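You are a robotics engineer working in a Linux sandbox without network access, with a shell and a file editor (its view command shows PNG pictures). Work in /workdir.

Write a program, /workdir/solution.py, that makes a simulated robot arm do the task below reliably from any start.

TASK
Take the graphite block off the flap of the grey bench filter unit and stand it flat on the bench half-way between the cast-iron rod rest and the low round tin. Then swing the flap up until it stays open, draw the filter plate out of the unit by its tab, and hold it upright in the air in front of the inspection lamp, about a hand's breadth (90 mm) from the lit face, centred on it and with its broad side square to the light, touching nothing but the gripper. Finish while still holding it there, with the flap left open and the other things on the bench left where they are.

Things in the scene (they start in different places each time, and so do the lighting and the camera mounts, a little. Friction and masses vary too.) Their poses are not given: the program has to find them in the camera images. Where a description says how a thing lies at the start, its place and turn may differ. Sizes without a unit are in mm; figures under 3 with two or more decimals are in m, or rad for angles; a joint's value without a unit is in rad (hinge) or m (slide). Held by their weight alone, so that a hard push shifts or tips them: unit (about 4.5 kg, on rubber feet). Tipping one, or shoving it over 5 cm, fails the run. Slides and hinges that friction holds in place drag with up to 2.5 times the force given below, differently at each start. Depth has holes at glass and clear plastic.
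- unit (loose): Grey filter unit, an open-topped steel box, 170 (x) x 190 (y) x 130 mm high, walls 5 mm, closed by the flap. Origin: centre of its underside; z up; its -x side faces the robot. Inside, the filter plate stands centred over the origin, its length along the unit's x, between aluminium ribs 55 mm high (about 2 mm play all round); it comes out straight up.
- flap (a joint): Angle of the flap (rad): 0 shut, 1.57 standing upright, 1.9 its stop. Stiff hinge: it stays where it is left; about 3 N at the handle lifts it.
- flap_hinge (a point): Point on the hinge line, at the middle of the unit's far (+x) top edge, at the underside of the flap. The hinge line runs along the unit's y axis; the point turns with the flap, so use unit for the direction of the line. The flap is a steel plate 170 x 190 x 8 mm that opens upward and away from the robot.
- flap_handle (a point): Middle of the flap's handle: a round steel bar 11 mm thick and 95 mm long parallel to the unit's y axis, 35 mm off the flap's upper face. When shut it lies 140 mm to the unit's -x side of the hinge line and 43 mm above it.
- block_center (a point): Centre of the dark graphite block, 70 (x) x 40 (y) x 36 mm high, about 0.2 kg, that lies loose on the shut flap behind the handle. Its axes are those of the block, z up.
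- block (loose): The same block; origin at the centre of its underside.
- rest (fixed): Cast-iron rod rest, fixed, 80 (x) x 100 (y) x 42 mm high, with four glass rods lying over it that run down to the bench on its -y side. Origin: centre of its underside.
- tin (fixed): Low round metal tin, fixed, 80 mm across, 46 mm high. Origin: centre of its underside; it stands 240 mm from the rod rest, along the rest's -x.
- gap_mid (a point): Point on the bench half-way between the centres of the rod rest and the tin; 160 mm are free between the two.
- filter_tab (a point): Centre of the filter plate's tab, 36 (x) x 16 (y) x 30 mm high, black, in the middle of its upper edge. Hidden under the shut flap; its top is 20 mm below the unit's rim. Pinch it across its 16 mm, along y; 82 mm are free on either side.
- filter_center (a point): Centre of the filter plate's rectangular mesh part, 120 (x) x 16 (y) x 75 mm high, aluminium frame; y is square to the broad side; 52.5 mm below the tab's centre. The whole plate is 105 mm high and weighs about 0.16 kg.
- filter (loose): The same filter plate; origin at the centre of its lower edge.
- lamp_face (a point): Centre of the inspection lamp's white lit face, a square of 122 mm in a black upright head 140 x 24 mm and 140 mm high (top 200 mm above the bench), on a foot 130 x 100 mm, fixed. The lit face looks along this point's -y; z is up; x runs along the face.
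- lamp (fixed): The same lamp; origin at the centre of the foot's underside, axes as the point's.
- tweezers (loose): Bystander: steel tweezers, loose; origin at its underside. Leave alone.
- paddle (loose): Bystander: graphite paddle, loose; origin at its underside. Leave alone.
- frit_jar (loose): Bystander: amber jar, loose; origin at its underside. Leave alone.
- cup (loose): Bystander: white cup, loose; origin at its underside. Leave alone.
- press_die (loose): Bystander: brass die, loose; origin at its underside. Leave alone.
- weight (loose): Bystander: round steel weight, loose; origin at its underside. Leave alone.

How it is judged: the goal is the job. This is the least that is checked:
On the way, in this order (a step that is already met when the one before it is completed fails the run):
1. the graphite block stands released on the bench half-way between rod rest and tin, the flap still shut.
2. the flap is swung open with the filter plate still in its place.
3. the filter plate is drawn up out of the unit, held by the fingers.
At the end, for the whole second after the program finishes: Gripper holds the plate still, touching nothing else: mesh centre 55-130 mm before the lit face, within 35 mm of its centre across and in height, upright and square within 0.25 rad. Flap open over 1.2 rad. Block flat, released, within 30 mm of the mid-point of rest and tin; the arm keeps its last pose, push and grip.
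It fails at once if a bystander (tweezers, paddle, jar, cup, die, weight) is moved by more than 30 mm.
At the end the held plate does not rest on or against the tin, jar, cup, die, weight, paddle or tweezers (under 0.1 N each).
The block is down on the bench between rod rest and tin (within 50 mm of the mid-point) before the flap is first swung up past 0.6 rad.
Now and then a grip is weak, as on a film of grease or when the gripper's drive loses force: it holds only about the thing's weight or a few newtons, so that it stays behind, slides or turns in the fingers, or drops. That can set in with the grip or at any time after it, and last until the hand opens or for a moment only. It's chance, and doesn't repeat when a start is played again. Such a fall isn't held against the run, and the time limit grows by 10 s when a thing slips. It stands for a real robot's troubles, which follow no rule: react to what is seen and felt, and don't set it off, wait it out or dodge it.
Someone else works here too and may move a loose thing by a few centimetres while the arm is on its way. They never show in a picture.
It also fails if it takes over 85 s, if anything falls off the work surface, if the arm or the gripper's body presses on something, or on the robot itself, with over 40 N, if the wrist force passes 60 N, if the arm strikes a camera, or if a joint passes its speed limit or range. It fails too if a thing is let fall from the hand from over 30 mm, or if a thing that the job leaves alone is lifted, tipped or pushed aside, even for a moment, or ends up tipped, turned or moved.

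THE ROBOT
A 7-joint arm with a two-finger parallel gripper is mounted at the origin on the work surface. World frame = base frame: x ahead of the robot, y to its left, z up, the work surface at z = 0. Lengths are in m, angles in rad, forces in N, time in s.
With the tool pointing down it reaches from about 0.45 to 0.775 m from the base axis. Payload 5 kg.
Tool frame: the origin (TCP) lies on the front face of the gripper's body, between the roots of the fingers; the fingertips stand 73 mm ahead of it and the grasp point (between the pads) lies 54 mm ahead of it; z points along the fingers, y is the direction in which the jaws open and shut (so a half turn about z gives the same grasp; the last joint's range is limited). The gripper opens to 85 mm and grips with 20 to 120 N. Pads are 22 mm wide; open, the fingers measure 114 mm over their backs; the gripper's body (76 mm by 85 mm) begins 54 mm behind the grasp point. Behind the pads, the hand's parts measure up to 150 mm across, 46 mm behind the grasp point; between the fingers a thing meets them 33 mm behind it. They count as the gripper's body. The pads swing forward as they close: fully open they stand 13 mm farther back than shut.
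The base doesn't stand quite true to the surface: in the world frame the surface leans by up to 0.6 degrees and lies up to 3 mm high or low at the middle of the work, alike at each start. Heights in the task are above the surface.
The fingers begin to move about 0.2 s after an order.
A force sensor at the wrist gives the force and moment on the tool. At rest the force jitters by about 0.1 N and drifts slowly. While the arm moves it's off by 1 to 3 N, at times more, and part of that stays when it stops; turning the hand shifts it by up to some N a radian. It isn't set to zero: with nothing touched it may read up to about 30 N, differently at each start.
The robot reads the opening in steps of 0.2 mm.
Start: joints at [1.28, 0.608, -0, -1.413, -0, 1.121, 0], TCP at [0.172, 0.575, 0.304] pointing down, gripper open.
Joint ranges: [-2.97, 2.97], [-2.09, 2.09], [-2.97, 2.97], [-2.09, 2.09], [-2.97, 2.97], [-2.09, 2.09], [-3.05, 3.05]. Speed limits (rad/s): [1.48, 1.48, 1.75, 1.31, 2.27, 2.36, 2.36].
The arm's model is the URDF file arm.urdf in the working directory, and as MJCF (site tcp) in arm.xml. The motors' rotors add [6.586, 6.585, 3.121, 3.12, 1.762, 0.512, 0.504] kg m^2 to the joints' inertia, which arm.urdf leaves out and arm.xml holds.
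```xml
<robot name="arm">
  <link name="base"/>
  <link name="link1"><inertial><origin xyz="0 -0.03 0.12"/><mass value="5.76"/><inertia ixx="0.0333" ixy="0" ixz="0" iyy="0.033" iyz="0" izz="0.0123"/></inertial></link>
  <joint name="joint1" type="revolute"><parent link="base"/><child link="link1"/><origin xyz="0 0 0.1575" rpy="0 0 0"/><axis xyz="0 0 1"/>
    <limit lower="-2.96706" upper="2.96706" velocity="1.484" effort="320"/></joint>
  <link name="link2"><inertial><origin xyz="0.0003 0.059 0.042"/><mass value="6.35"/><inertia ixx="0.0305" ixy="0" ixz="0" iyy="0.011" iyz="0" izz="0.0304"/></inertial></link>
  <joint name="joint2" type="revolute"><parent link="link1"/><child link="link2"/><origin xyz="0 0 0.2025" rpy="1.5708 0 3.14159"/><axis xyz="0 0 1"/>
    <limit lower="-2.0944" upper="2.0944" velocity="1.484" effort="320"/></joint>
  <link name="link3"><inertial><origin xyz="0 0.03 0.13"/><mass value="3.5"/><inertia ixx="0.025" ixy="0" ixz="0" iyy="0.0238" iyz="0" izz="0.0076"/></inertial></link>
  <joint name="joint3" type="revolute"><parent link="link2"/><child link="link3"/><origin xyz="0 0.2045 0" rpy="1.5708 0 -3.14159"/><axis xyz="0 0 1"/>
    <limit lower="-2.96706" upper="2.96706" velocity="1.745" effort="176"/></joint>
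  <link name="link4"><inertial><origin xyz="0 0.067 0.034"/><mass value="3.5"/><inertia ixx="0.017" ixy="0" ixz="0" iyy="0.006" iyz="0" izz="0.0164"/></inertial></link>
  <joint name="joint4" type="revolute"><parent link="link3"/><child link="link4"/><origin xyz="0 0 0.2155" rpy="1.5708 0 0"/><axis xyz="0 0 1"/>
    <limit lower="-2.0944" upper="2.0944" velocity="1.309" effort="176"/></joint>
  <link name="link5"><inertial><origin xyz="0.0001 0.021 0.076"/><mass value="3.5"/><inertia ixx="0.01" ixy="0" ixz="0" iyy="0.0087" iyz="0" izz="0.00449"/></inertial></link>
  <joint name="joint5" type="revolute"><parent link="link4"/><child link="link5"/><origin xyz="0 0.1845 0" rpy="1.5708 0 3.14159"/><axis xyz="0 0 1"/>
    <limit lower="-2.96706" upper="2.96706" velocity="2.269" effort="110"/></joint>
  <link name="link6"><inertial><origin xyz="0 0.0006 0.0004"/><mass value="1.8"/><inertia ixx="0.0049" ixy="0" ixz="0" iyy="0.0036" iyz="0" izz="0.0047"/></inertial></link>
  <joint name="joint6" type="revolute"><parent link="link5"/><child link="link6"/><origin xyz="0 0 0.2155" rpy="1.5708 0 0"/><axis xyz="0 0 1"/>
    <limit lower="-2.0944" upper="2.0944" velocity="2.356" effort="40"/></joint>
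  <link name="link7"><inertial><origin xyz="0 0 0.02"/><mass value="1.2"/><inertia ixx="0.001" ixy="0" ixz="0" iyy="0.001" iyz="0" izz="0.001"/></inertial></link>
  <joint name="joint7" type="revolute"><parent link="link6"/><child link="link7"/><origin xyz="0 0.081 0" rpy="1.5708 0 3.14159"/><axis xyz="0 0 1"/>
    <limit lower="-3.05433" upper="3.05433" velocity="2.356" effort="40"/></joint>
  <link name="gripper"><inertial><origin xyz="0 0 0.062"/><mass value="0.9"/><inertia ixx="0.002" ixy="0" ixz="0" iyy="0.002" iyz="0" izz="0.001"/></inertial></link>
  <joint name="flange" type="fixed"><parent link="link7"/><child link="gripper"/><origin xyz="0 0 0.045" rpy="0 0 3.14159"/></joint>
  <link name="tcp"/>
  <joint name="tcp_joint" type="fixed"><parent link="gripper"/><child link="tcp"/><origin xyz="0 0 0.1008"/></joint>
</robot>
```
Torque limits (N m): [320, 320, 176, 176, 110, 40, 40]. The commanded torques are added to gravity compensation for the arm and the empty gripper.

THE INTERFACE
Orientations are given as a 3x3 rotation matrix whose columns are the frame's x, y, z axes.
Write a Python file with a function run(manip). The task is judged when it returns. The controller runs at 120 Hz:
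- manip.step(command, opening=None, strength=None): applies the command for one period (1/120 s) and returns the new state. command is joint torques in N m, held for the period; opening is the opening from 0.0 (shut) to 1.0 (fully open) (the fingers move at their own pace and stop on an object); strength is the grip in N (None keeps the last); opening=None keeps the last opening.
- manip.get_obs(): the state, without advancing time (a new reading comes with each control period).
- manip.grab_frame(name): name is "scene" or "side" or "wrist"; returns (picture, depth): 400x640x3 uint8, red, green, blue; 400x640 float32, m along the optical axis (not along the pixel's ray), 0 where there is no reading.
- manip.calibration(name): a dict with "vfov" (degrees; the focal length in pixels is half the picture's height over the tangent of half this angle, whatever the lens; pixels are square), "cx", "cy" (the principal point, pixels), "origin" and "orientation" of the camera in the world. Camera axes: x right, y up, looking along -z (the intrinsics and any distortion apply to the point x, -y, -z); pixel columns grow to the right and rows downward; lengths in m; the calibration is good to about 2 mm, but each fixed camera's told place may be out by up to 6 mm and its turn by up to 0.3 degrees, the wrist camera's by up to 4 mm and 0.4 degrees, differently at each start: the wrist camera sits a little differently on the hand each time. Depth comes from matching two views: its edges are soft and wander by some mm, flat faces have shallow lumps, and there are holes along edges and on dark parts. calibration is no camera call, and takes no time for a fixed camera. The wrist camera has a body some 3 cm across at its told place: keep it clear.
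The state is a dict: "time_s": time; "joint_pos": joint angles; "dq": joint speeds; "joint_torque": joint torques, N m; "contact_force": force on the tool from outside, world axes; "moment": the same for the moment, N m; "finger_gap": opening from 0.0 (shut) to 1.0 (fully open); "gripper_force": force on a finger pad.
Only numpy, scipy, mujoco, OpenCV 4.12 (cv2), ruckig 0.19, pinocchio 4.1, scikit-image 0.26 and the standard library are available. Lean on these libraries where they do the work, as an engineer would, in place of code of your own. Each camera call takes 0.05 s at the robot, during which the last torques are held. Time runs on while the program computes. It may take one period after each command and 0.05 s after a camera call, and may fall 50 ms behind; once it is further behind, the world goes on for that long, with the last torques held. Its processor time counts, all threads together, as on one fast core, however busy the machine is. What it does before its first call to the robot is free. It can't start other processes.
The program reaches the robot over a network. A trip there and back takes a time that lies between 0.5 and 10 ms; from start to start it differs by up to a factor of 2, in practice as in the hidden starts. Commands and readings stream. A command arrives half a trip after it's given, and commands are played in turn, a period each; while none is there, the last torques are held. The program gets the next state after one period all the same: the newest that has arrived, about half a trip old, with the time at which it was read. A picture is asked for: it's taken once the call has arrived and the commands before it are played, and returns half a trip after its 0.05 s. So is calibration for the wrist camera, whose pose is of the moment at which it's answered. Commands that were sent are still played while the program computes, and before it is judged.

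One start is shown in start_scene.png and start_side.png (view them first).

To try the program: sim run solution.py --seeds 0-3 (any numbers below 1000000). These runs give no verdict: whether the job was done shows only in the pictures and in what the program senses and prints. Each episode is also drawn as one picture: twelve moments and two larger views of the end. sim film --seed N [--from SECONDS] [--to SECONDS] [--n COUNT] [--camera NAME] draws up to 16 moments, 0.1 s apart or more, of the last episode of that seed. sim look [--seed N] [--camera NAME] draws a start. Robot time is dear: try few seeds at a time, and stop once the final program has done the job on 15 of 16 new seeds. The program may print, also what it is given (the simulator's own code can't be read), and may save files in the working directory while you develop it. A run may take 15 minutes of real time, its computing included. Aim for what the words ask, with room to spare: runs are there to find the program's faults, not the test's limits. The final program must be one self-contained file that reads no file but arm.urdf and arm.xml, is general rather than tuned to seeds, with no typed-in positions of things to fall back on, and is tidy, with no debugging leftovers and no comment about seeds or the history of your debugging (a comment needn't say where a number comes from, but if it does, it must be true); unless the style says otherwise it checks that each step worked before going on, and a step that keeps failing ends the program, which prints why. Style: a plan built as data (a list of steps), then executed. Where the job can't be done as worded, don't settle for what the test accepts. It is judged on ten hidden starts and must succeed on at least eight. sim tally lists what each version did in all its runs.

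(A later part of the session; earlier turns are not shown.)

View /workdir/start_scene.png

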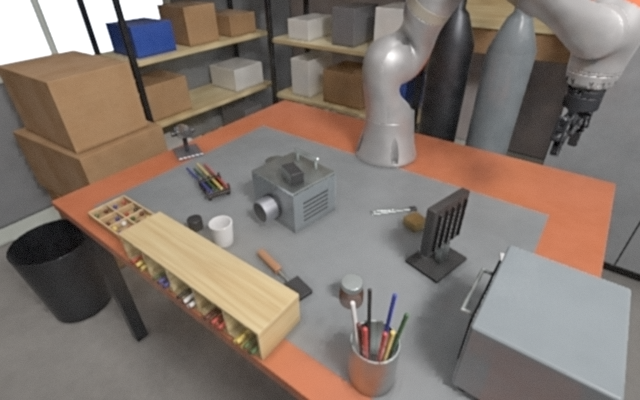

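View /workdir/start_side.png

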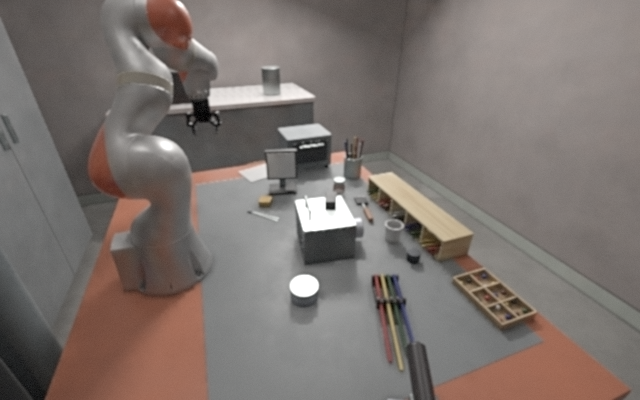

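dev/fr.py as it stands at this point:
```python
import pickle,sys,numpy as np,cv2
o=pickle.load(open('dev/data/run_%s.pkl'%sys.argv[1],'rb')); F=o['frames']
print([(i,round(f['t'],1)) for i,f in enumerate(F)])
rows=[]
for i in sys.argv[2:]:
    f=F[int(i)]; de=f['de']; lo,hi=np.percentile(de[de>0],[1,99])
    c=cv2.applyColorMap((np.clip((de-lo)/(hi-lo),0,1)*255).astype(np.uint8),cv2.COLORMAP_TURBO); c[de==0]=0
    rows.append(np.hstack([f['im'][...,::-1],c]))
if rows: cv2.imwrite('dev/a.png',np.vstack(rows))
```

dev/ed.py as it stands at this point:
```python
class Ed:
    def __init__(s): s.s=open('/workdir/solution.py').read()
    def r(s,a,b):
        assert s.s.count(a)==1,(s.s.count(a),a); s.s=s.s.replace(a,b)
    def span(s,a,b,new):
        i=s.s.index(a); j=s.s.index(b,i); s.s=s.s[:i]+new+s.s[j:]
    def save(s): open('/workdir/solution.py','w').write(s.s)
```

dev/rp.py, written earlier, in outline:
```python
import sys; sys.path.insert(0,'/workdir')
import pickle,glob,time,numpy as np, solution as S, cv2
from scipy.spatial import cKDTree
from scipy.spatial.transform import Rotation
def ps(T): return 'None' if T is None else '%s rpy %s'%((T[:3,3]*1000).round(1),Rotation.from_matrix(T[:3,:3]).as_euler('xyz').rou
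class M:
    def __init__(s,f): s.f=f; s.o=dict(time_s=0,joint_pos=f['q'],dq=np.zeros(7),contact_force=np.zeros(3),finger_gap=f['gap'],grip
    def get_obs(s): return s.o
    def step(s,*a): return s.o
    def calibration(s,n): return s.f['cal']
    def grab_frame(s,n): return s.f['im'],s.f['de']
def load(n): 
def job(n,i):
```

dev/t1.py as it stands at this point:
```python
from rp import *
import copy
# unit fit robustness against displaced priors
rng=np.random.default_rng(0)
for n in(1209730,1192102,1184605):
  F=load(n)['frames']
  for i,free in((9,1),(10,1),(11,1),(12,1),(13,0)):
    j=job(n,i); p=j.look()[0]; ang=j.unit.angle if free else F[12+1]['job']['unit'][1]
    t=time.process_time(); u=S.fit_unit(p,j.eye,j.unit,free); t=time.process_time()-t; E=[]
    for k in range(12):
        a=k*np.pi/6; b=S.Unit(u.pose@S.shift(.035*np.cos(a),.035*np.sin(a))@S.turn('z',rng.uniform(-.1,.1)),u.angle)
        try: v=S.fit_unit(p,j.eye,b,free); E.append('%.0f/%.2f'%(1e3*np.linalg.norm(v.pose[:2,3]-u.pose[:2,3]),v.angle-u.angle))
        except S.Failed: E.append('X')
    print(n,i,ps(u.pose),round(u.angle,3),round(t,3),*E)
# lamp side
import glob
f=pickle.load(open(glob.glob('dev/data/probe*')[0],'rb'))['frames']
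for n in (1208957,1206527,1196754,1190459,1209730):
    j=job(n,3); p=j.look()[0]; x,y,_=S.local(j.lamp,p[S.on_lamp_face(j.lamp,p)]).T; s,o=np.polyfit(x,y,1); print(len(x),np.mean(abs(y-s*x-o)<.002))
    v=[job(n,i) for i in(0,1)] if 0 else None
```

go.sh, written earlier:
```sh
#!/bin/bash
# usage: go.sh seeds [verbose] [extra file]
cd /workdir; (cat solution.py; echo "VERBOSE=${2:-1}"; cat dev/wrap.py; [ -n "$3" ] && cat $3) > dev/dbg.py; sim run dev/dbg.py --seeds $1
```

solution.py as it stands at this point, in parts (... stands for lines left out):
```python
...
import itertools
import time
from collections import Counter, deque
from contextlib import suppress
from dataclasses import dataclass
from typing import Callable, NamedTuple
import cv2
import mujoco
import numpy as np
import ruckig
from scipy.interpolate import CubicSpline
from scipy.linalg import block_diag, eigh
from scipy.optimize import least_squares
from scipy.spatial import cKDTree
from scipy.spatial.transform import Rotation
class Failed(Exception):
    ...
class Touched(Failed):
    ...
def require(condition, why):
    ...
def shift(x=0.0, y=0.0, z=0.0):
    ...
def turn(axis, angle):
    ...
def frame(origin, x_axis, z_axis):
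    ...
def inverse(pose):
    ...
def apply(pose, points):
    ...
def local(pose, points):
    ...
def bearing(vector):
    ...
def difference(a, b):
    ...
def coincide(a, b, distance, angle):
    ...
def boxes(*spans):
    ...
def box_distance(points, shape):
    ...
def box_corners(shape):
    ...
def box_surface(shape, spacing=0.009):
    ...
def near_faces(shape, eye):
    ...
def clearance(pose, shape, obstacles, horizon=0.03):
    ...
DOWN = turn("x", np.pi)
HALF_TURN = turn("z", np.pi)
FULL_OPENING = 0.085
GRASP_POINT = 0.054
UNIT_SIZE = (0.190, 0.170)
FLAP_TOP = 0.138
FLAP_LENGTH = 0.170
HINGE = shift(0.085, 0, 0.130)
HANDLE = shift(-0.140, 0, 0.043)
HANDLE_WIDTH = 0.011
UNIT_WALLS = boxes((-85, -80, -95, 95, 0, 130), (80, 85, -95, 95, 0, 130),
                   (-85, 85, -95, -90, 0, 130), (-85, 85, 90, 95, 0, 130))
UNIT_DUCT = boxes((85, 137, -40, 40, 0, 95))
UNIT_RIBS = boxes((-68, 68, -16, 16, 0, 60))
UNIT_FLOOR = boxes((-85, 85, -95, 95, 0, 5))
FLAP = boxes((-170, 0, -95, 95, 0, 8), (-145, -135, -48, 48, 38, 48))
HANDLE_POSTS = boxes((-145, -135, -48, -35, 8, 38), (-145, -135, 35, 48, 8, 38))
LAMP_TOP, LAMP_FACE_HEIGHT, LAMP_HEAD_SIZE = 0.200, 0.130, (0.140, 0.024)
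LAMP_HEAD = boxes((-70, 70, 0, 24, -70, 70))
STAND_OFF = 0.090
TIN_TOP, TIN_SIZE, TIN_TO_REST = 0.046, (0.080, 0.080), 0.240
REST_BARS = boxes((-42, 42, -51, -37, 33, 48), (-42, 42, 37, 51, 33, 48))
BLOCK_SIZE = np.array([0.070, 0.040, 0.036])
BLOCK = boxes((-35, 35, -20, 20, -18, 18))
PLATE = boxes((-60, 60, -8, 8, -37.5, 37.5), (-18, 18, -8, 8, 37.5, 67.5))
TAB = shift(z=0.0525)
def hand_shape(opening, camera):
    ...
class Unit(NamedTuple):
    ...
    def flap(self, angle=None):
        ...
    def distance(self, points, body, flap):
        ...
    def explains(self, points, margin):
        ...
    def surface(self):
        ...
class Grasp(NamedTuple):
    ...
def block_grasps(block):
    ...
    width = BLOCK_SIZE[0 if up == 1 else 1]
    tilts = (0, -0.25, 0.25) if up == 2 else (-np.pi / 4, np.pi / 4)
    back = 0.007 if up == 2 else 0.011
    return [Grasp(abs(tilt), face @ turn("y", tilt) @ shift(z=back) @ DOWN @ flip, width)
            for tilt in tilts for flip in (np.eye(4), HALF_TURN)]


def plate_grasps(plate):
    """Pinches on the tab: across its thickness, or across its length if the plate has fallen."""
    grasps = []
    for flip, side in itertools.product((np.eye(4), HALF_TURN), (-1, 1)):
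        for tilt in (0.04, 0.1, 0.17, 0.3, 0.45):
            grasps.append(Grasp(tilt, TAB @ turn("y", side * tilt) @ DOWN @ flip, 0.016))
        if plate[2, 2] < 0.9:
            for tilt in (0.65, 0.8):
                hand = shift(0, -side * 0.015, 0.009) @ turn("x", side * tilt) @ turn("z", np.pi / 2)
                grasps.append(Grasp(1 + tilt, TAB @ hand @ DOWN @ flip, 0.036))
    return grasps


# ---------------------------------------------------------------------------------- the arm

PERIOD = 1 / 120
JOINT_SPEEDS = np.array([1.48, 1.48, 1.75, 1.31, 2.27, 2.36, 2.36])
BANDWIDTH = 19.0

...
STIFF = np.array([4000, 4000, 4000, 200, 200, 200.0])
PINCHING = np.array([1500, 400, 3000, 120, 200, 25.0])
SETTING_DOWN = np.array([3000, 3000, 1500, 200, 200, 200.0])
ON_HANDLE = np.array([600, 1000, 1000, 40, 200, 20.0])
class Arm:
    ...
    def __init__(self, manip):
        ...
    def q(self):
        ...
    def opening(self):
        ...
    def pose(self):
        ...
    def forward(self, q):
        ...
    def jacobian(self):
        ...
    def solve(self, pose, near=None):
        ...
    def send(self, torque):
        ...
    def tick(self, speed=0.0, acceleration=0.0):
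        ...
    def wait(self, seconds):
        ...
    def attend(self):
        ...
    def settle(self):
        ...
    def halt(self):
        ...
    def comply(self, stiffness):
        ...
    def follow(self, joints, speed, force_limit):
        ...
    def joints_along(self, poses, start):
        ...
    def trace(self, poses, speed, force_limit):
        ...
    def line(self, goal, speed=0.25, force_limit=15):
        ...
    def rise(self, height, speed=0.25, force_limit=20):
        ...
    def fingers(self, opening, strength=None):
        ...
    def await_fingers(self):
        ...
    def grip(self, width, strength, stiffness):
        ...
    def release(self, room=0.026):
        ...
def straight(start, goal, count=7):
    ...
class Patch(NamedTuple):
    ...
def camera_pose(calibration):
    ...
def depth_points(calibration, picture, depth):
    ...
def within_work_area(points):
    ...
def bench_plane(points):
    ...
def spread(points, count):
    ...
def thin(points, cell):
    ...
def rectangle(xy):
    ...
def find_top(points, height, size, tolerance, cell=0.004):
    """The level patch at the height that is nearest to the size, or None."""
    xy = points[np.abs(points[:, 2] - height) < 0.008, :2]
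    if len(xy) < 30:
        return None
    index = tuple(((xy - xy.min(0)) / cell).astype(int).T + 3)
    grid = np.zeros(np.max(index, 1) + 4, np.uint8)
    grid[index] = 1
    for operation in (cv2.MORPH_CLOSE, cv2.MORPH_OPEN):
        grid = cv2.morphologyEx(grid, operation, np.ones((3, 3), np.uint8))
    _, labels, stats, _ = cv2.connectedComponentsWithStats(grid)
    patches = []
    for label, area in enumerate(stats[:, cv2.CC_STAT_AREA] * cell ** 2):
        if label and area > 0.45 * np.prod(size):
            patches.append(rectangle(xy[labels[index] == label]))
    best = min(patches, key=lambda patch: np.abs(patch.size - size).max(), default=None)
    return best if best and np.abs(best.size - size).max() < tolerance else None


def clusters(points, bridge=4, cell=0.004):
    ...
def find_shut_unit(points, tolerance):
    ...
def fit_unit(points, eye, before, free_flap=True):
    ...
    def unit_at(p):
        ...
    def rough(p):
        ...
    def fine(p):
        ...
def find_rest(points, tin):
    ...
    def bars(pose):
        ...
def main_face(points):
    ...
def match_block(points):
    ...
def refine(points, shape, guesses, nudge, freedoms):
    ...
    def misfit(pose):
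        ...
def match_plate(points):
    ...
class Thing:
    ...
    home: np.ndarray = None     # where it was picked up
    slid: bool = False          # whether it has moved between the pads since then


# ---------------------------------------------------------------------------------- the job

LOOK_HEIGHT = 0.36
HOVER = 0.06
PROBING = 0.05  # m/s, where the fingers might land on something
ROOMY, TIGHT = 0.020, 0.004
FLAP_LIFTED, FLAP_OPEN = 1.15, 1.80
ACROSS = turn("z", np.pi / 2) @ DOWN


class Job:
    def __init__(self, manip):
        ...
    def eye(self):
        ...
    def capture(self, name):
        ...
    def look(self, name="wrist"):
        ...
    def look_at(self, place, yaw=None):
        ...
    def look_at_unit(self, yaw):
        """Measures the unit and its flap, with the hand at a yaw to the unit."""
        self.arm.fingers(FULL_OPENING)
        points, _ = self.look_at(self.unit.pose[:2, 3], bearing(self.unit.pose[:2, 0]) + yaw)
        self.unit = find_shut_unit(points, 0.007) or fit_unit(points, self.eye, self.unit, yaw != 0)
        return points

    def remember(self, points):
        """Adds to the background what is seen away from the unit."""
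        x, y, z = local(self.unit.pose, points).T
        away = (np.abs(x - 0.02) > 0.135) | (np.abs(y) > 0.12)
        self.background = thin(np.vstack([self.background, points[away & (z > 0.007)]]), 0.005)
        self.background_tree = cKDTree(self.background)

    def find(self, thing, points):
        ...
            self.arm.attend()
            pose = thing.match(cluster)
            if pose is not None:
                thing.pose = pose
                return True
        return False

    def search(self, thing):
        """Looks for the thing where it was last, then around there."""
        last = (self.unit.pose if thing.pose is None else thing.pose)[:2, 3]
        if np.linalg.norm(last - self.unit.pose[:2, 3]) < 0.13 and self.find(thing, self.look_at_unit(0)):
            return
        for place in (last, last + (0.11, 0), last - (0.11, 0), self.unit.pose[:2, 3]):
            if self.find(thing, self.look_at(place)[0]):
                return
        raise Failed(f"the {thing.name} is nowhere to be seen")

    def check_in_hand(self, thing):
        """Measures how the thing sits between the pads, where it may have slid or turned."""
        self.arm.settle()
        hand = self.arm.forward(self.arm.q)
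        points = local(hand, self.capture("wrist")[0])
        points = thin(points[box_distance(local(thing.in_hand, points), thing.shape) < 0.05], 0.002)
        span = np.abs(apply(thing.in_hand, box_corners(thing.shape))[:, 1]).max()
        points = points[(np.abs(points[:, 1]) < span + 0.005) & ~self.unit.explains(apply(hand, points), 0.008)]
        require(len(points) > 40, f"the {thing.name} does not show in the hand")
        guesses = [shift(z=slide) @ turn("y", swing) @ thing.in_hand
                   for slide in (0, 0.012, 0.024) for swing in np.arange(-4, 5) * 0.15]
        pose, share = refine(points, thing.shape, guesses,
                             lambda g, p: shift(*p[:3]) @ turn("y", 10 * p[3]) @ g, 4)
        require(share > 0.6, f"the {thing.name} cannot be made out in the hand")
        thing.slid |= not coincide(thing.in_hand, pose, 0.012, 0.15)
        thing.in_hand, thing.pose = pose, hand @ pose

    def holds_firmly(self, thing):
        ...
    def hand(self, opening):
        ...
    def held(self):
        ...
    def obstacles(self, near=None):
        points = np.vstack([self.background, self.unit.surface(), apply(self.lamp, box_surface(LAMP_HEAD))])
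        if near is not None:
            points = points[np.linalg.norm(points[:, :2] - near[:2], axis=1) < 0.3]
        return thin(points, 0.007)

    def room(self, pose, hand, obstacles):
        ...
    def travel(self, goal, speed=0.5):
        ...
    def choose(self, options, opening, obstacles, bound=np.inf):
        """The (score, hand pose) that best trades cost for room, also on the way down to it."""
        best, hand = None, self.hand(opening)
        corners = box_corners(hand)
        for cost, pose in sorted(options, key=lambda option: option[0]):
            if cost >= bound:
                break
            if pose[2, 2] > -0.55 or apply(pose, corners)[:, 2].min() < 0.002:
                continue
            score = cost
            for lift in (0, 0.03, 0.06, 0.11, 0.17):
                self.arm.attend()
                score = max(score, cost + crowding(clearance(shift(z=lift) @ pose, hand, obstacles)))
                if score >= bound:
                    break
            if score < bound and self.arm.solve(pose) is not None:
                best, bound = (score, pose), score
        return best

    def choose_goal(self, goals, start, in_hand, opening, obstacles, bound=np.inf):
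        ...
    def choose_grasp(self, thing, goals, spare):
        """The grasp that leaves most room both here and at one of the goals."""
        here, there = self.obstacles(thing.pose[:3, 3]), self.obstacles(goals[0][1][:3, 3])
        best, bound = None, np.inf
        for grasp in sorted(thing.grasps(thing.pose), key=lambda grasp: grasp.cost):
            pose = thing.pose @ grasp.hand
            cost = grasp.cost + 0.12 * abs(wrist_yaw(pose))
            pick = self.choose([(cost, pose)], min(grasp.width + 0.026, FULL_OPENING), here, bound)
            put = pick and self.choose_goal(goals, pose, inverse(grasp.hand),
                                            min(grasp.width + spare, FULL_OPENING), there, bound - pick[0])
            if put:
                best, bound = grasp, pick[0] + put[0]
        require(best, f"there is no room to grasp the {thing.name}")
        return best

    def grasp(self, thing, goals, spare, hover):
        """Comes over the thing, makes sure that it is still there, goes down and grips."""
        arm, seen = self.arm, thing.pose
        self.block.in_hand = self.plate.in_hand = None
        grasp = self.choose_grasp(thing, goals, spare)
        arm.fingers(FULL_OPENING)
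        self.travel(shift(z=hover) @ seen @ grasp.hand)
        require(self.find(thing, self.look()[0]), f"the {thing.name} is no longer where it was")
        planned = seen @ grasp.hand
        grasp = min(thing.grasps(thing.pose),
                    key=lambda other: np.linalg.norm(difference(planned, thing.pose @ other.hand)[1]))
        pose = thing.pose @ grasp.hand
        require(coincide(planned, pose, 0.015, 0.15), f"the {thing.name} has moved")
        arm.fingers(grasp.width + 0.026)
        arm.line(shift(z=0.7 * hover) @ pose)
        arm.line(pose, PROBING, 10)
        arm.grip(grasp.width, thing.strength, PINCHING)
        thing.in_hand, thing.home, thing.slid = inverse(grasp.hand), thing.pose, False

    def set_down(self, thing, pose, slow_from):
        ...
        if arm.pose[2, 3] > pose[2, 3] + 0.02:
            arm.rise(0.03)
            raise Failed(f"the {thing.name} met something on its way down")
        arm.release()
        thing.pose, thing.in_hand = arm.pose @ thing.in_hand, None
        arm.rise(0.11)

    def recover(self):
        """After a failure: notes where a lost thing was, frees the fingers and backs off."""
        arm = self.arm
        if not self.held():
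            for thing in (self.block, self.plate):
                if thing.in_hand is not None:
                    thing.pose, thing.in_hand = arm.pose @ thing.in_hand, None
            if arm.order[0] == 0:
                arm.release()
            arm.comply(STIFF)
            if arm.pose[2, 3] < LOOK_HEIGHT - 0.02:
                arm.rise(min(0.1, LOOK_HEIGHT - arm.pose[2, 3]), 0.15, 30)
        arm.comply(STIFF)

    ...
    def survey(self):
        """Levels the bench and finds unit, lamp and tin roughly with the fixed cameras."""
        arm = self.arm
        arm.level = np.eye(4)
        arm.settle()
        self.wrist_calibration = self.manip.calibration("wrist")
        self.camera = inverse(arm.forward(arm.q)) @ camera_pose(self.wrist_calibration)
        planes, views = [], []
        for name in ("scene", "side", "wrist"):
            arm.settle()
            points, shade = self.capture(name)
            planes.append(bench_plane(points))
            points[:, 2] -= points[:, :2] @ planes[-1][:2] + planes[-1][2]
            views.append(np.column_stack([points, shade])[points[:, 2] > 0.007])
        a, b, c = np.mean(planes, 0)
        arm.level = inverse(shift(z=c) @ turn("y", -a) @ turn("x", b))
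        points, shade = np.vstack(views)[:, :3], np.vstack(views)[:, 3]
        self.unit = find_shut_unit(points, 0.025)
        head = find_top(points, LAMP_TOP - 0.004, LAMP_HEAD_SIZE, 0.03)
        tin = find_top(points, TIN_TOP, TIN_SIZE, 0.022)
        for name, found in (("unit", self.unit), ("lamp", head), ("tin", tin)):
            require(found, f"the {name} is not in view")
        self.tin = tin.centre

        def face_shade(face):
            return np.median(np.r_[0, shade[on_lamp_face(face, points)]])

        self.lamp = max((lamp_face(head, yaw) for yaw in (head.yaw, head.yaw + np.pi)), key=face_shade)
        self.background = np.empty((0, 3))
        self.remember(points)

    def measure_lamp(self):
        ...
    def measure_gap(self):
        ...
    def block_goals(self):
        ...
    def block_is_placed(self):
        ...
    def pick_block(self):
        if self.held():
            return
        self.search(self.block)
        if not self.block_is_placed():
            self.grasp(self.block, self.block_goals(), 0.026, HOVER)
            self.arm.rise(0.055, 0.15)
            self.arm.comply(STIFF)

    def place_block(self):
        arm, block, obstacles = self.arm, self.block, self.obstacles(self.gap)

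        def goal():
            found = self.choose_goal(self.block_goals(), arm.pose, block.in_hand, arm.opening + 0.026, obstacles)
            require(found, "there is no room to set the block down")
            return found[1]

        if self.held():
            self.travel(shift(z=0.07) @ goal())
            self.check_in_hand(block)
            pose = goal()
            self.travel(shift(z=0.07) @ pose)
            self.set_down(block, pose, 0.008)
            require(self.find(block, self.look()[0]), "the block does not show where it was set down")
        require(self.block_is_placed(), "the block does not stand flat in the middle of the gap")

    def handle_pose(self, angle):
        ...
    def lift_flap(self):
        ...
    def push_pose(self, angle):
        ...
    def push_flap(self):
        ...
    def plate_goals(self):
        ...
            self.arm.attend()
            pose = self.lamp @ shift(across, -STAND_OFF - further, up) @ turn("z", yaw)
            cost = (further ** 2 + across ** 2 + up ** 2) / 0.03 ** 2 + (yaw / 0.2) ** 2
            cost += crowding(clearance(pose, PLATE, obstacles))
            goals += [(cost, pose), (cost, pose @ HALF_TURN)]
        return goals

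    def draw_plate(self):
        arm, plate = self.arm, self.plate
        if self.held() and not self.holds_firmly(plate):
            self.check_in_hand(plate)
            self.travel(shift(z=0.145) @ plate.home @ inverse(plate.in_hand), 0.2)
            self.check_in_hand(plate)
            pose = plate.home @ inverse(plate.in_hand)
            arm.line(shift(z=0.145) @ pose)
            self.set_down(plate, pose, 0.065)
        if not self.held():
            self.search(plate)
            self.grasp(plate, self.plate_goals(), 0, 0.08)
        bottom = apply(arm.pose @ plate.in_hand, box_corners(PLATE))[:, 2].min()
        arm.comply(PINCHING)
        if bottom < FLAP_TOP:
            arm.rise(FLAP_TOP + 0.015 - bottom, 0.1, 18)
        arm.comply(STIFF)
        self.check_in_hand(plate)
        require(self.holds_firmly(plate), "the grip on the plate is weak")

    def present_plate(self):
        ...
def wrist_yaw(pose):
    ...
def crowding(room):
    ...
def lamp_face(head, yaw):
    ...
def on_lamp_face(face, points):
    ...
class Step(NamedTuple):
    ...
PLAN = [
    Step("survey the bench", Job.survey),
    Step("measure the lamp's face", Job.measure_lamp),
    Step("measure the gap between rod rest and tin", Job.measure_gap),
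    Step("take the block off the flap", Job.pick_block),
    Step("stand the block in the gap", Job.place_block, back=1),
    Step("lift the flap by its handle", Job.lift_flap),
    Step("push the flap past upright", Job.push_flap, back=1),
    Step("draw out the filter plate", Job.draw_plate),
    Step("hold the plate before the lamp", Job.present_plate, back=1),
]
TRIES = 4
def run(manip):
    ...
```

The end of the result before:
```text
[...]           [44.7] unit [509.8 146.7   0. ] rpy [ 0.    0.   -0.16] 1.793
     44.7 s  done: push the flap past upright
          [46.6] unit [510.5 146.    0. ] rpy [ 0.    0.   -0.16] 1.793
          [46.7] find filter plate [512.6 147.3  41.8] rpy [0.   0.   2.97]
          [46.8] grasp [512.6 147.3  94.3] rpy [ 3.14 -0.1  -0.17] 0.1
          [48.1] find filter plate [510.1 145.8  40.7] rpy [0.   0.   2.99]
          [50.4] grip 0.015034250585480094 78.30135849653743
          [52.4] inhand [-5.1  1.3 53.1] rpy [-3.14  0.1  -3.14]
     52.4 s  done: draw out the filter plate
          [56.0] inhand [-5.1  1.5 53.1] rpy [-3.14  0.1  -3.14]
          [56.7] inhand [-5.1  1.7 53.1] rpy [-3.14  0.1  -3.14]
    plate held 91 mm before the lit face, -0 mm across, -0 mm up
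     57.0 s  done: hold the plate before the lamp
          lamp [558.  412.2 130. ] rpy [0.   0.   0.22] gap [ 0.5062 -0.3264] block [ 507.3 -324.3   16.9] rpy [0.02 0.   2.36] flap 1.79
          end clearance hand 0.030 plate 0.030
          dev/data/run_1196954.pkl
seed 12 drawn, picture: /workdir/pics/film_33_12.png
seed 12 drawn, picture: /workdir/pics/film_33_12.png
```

```bash
cd /workdir; python dev/fr.py 1197932 17; echo "transit rim handle block" > dev/queue.txt; for s in 6 3 7 13; do dev/go.sh $s 1 dev/f_drop.py; done > dev/o2.txt; awk '/^seed .*: |peaks|FAULT/{print} /inject/{p=1} /drawn/{p=0} p{print}' dev/o2.txt
```

View /workdir/dev/a.png

```text
[(0, 0.5), (1, 0.8), (2, 1.2), (3, 3.1), (4, 5.5), (5, 7.1), (6, 8.3), (7, 13.3), (8, 16.9), (9, 18.5), (10, 19.7), (11, 26.5), (12, 31.6), (13, 33.4), (14, 34.8), (15, 39.2), (16, 46.9), (17, 48.0), (18, 48.9), (19, 49.7), (20, 50.0), (21, 50.0)]
seed 6: ran (48.51 s)
  peaks (forces smoothed over 0.04 s; joint_speed as a share of its limit): {'wrist_N': 12.72, 'joint_speed': 0.65}
    FAULT transit
          [40.8] inject transit
     41.5 s  failed to hold the plate before the lamp: it slipped out of the fingers
          [44.1] find filter plate [430.8 246.3  10.2] rpy [-1.56  0.02  0.16]
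     44.1 s  failed to draw out the filter plate: there is no room to grasp the filter plate
          [45.1] find filter plate [431.6 246.3  10.4] rpy [-1.57  0.01  0.17]
     45.2 s  failed to draw out the filter plate: there is no room to grasp the filter plate
          [46.0] find filter plate [431.4 247.4  10.5] rpy [-1.57  0.02  0.11]
     46.1 s  failed to draw out the filter plate: there is no room to grasp the filter plate
          [46.9] find filter plate [430.2 246.1  10.3] rpy [-1.56  0.01  0.12]
     46.9 s  failed to draw out the filter plate: there is no room to grasp the filter plate
    giving up after 4 failures of this step
          lamp [470.4 355.2 130. ] rpy [ 0.  0. -0.] gap [ 0.5066 -0.3651] block [ 506.6 -366.4   17. ] rpy [ 0.  -0.   2.9] flap 1.79
          end clearance hand 0.030 plate -0.005
          dev/data/run_1192102.pkl
seed 6 drawn, picture: /workdir/pics/film_34_6.png
seed 3: ran (48.19 s, 0.06 s of it while the program computed)
  peaks (forces smoothed over 0.04 s; joint_speed as a share of its limit): {'wrist_N': 9.1, 'joint_speed': 0.65}
    FAULT rim
          [41.0] inject rim
     41.7 s  failed to hold the plate before the lamp: it slipped out of the fingers
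          [43.3] find filter plate [681.5 207.8  12.9] rpy [-1.77  0.01  1.5 ]
     43.3 s  failed to draw out the filter plate: there is no room to grasp the filter plate
          [44.8] find filter plate [688.8 200.9  14.6] rpy [-1.36 -0.01 -1.63]
     44.8 s  failed to draw out the filter plate: there is no room to grasp the filter plate
          [45.6] find filter plate [688.2 201.9  14.5] rpy [-1.36  0.   -1.64]
     45.7 s  failed to draw out the filter plate: there is no room to grasp the filter plate
          [46.5] find filter plate [688.3 202.2  14.5] rpy [-1.36 -0.   -1.64]
     46.6 s  failed to draw out the filter plate: there is no room to grasp the filter plate
    giving up after 4 failures of this step
          lamp [504.5 438.1 130. ] rpy [ 0.    0.   -0.11] gap [ 0.529  -0.3397] block [ 528.5 -340.5   17.1] rpy [-0.    0.   -0.52] flap 1.79
          end clearance hand 0.030 plate -0.006
          dev/data/run_1208957.pkl
seed 3 drawn, picture: /workdir/pics/film_35_3.png
seed 7: ran (45.39 s)
  peaks (forces smoothed over 0.04 s; joint_speed as a share of its limit): {'wrist_N': 18.7, 'joint_speed': 0.65}
    FAULT handle
          [23.8] inject handle
     26.2 s  done: lift the flap by its handle
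          [27.6] unit [510.3  25.    0. ] rpy [ 0.    0.   -0.13] 1.097
          [32.7] unit [510.6  24.2   0. ] rpy [ 0.    0.   -0.13] 1.78
     32.7 s  done: push the flap past upright
          [34.6] unit [509.8  26.2   0. ] rpy [ 0.    0.   -0.13] 1.78
          [34.6] find filter plate [510.4  24.6  41.9] rpy [0.   0.   3.01]
          [34.7] grasp [510.4  24.6  94.4] rpy [-3.14 -0.1  -0.13] 0.1
          [36.1] find filter plate [509.7  25.9  40.3] rpy [ 0. -0.  3.]
          [38.4] grip 0.01487599531615925 78.24804067611694
          [40.4] inhand [-4.6  0.7 52.1] rpy [-3.14  0.1  -3.14]
     40.4 s  done: draw out the filter plate
          [43.0] inhand [-4.6  0.4 52.2] rpy [-3.14  0.1  -3.14]
          [43.7] inhand [-4.6  0.4 52.2] rpy [-3.14  0.1  -3.14]
    plate held 90 mm before the lit face, -0 mm across, -0 mm up
     44.0 s  done: hold the plate before the lamp
          lamp [556.1 293.6 130. ] rpy [ 0.    0.   -0.27] gap [ 0.5101 -0.3343] block [ 509.  -333.9   17.2] rpy [ 0.01 -0.   -2.35] flap 1.78
          end clearance hand 0.030 plate 0.030
          dev/data/run_1184605.pkl
seed 7 drawn, picture: /workdir/pics/film_36_7.png
seed 13: ran (56.82 s, 0.13 s of it while the program computed)
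  peaks (forces smoothed over 0.04 s; joint_speed as a share of its limit): {'wrist_N': 13.28, 'joint_speed': 0.65}
    FAULT block
          [12.4] inject block
     13.1 s  failed to stand the block in the gap: it slipped out of the fingers
          [16.2] find block [ 508.2 -271.3   19.2] rpy [1.59 0.   0.71]
          [16.3] grasp [ 513.3 -277.3   26.9] rpy [-3.14 -0.8   2.28] 0.7853981633974483
          [19.0] find block [ 512.4 -267.1   19.1] rpy [1.58 0.   0.7 ]
          [20.9] grip 0.06836627634660422 68.10022830963135
     21.6 s  done: take the block off the flap
          [24.8] inhand [ 0.4 -0.4 12.7] rpy [-2.37 -0.    1.57]
          [28.8] find block [ 544.4 -272.7   16.9] rpy [0.01 0.   2.37]
     28.8 s  done: stand the block in the gap
          [30.5] unit [562.8 101.2   0. ] rpy [ 0.    0.   -0.12] 0.0
          [33.6] grip 0.0091788056206089 40.67541182041168
     37.3 s  done: lift the flap by its handle
          [38.8] unit [562.9 101.9   0. ] rpy [ 0.    0.   -0.12] 1.106
          [43.9] unit [563.  101.4   0. ] rpy [ 0.    0.   -0.12] 1.797
     43.9 s  done: push the flap past upright
          [45.8] unit [559.7  97.4   0. ] rpy [ 0.    0.   -0.12] 1.797
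          [45.9] find filter plate [557.5  95.9  41.7] rpy [ 0.   -0.    3.02]
          [45.9] grasp [557.5  95.9  94.2] rpy [ 3.14 -0.1  -0.12] 0.1
          [47.2] find filter plate [558.4  98.1  40.6] rpy [0.   0.   3.02]
          [49.6] grip 0.01487599531615925 78.03693272173405
          [51.5] inhand [-5.3  1.8 54.5] rpy [-3.14  0.1  -3.14]
     51.5 s  done: draw out the filter plate
          [54.4] inhand [-5.3  4.  54.5] rpy [-3.14  0.1  -3.14]
          [55.0] inhand [-5.2  4.  54.5] rpy [-3.14  0.1  -3.14]
    plate held 92 mm before the lit face, -0 mm across, -1 mm up
     55.4 s  done: hold the plate before the lamp
          lamp [535.4 395.4 130. ] rpy [0.   0.   0.02] gap [ 0.5398 -0.2723] block [ 544.4 -272.7   16.9] rpy [0.01 0.   2.37] flap 1.80
          end clearance hand 0.030 plate 0.030
          dev/data/run_1214598.pkl
seed 13 drawn, picture: /workdir/pics/film_37_13.png
```

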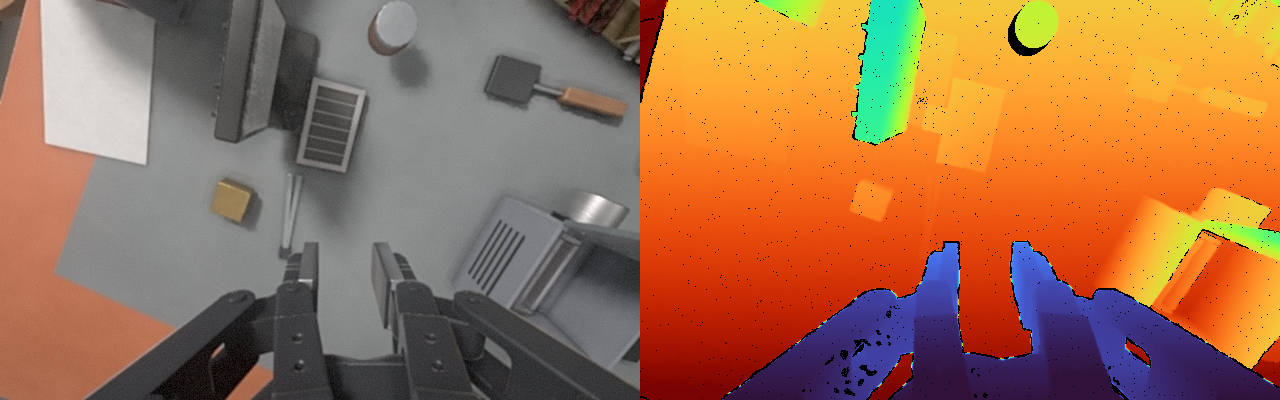

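```bash
cd /workdir/dev; python - <<'EOF'
from ed import Ed
e=Ed()
e.span('def plate_grasps(','# ------','''def plate_grasps(plate):
    """Pinches on the tab: across its thickness, or across its length if the plate has fallen."""
    grasps = [Grasp(tilt, TAB @ turn("y", side * tilt) @ DOWN @ flip, 0.016)
              for tilt in (0.04, 0.1, 0.17, 0.3, 0.45) for side in (-1, 1) for flip in (np.eye(4), HALF_TURN)]
    if plate[2, 2] < 0.9:
        upper_face = turn("z", np.copysign(np.pi / 2, plate[2, 1]))
        for tilt in (0.65, 0.8, 0.95, 1.3, 1.57, 1.85):
            off_bench = 0.0175 * np.sin(tilt) + 0.011 * abs(np.cos(tilt)) - 0.004
            hand = TAB @ upper_face @ shift(off_bench, 0, 0.007) @ turn("y", tilt) @ DOWN
            grasps.append(Grasp(1 + abs(tilt - 0.8), hand, 0.036))
    return grasps


''')
e.span('    def remember(self','    def search(','''    def remember(self, points, lowest=0.004):
        """Adds to the background what stands on the bench away from the unit."""
        x, y, z = local(self.unit.pose, points).T
        away = (np.abs(x - 0.02) > 0.135) | (np.abs(y) > 0.12)
        self.background = thin(np.vstack([self.background, points[away & (z > lowest)]]), 0.005)
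        self.background_tree = cKDTree(self.background)

    def loose(self, points):
        """The points that belong neither to bench and background nor to unit and lamp."""
        points = thin(points[points[:, 2] > 0.008], 0.0015)
        self.arm.attend()
        points = points[~self.unit.explains(points, 0.007)]
        points = points[box_distance(local(self.lamp, points), LAMP_HEAD) > 0.015]
        self.arm.attend()
        return points[np.isinf(self.background_tree.query(points, distance_upper_bound=0.005)[0])]

    def find(self, thing, points):
        for cluster in clusters(self.loose(points)):
            self.arm.attend()
            pose = thing.match(cluster)
            if pose is not None:
                thing.pose = pose
                return True
        return False

''')
e.r('''        self.background = np.empty((0, 3))
        self.remember(points)''','''        self.background = np.empty((0, 3))
        self.remember(points, lowest=0.008)''')
e.span('        points = local(hand, self.capture("wrist")[0])','        require(len(points) > 40','''        points = self.capture("wrist")[0]
        points = points[box_distance(local(hand @ thing.in_hand, points), thing.shape) < 0.05]
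        points = local(hand, self.loose(points))
        span = np.abs(apply(thing.in_hand, box_corners(thing.shape))[:, 1]).max()
        points = points[np.abs(points[:, 1]) < span + 0.005]
''')
e.r('''        """Looks for the thing where it was last, then around there."""
''','''        """Looks for the thing where it was last, then around there."""
        self.arm.fingers(FULL_OPENING)
''')
e.r('''apply(self.lamp, box_surface(LAMP_HEAD))])
''','''apply(self.lamp, box_surface(LAMP_HEAD))])
        if self.unit.angle > 0.5:
            points = np.vstack([points, apply(self.block.pose, box_surface(BLOCK))])
''')
e.r('"""The grasp that leaves most room both here and at one of the goals."""','"""The grasp that leaves most room both here and at one of the goals, or None."""')
e.r('''        require(best, f"there is no room to grasp the {thing.name}")
        return best''','''        return best''')
e.span('    def grasp(self, thing','        arm.fingers(FULL_OPENING)\n        self.travel(shift(z=hover)','''    def take(self, thing, grasp, hover):
        """Comes over the thing, makes sure that it is still there, goes down and grips."""
        require(grasp, f"there is no room to grasp the {thing.name}")
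        arm, seen = self.arm, thing.pose
''')
e.r('self.grasp(self.block, self.block_goals(), 0.026, HOVER)','self.take(self.block, self.choose_grasp(self.block, self.block_goals(), 0.026), HOVER)')
e.r('''            self.search(plate)
            self.grasp(plate, self.plate_goals(), 0, 0.08)
''','''            self.search(plate)
            grasp = self.choose_grasp(plate, self.plate_goals(), 0)
            if grasp is None and plate.pose[2, 2] < 0.9:
                self.lay_plate_out()
                self.search(plate)
                grasp = self.choose_grasp(plate, self.plate_goals(), 0)
            self.take(plate, grasp, PLATE_HOVER)
''')
e.r('''    def draw_plate(self):''','''    def open_places(self):
        """Poses nearby in which the fallen plate can be grasped so as to be held before the lamp."""
        plate, goals, by_lamp = self.plate, self.plate_goals(), self.obstacles(self.lamp[:3, 3])
        lying = shift(z=0.008) @ turn("x", np.copysign(np.pi / 2, plate.pose[2, 1]))
        grasps = [grasp for grasp in plate_grasps(lying) if (lying @ grasp.hand)[2, 2] < STEEP
                  and self.choose_goal(goals, self.arm.pose, inverse(grasp.hand), grasp.width, by_lamp, 6)]
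        taken = cKDTree(self.obstacles()[:, :2])
        offsets = np.array(list(itertools.product(np.arange(-0.45, 0.46, 0.03), repeat=2)))
        places = plate.pose[:2, 3] + offsets[np.argsort(np.linalg.norm(offsets, axis=1))]
        reach = np.linalg.norm(places, axis=1)
        places = places[(taken.query(places)[0] > 0.085) & (reach > 0.42) & (reach < 0.72) & (places[:, 0] > 0.3)]
        poses = []
        for place in places[:40]:
            obstacles = self.obstacles(place)
            for yaw in np.arange(0, 2 * np.pi, np.pi / 6):
                pose = shift(*place) @ turn("z", yaw) @ lying
                if self.choose([(0, pose @ grasp.hand) for grasp in grasps], 0.062, obstacles, 0.5):
                    poses.append((0.0, pose))
            if len(poses) >= 4:
                break
        require(poses, "the plate has fallen and there is no open place to pick it up from")
        return poses

    def lay_plate_out(self):
        """Moves a fallen plate from where it lies awkwardly to an open place on the bench."""
        arm, plate, goals = self.arm, self.plate, self.open_places()
        self.take(plate, self.choose_grasp(plate, goals, 0.026), PLATE_HOVER)
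        arm.rise(0.06, 0.1)
        arm.comply(STIFF)
        self.check_in_hand(plate)
        self.put(plate, goals)

    def draw_plate(self):''')
e.r('''    def recover(self):''','''    def put(self, thing, goals):
        """Carries the held thing to the best of the goals and sets it down there."""
        arm, obstacles = self.arm, self.obstacles(goals[0][1][:3, 3])

        def hand_goal():
            found = self.choose_goal(goals, arm.pose, thing.in_hand, arm.opening + 0.026, obstacles)
            require(found, f"there is no room to set the {thing.name} down")
            return found[1]

        self.travel(shift(z=0.07) @ hand_goal())
        self.check_in_hand(thing)
        pose = hand_goal()
        self.travel(shift(z=0.07) @ pose)
        self.set_down(thing, pose, 0.008)

    def recover(self):''')
e.span('    def place_block(self):','        require(self.block_is_placed()','''    def place_block(self):
        if self.held():
            self.put(self.block, self.block_goals())
            self.search(self.block, here_first=True)
''')
e.r('def search(self, thing):','def search(self, thing, here_first=False):')
e.r('''        self.arm.fingers(FULL_OPENING)
        last =''','''        if here_first and self.find(thing, self.look()[0]):
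            return
        self.arm.fingers(FULL_OPENING)
        last =''')
e.r('pose[2, 2] > -0.55','pose[2, 2] > STEEP')
e.r('HOVER = 0.06\n','HOVER, PLATE_HOVER = 0.06, 0.08\nSTEEP = -0.55  # the hand\'s axis points down at least this much\n')
e.save()
EOF
cd ..; cat > dev/t1.py <<'EOF'
from rp import *
for n,i in((1197932,17),(1192102,-3),(1208957,-3)):
    j=job(n,i); j.block.pose=S.shift(*j.gap,.018); p=j.look()[0]; print(j.find(j.plate,p),ps(j.plate.pose))
    t=time.process_time(); g=j.choose_grasp(j.plate,j.plate_goals(),0); print(g and g.cost,time.process_time()-t)
    t=time.process_time(); G=j.open_places(); print([ps(x[1]) for x in G],time.process_time()-t)
    t=time.process_time(); g=j.choose_grasp(j.plate,G,.026); print(g and (g.cost,ps(j.plate.pose@g.hand)),time.process_time()-t)
EOF
OMP_NUM_THREADS=1 python dev/t1.py
```

```text
True [536.1 308.2  10.8] rpy [-1.41  0.01  0.28]
None 0.05396741000000005
['[536.1  98.2   8. ] rpy [-1.57  0.    0.52]', '[536.1  98.2   8. ] rpy [-1.57  0.   -1.05]', '[536.1  98.2   8. ] rpy [-1.57  0.   -0.52]'] 0.15817869499999992
(2.05, '[520.9 362.3  35.8] rpy [ 3.13  0.44 -1.3 ]') 0.025760337999999994
True [430.2 246.1  10.3] rpy [-1.56  0.01  0.12]
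None 0.04221306400000002
['[610.2  96.1   8. ] rpy [-1.57  0.    1.05]', '[610.2  96.1   8. ] rpy [-1.57  0.   -0.52]'] 0.14656221400000002
None 0.013029684999999791
True [688.3 202.2  14.5] rpy [-1.36 -0.   -1.64]
None 0.06929298999999989
Traceback (most recent call last):
  File "/workdir/dev/t1.py", line 5, in <module>
    t=time.process_time(); G=j.open_places(); print([ps(x[1]) for x in G],time.process_time()-t)
                             ~~~~~~~~~~~~~^^
  File "/workdir/solution.py", line 1110, in open_places
    require(poses, "the plate has fallen and there is no open place to pick it up from")
    ~~~~~~~^^^^^^^^^^^^^^^^^^^^^^^^^^^^^^^^^^^^^^^^^^^^^^^^^^^^^^^^^^^^^^^^^^^^^^^^^^^^^
  File "/workdir/solution.py", line 34, in require
    raise Failed(why)
solution.Failed: the plate has fallen and there is no open place to pick it up from
```

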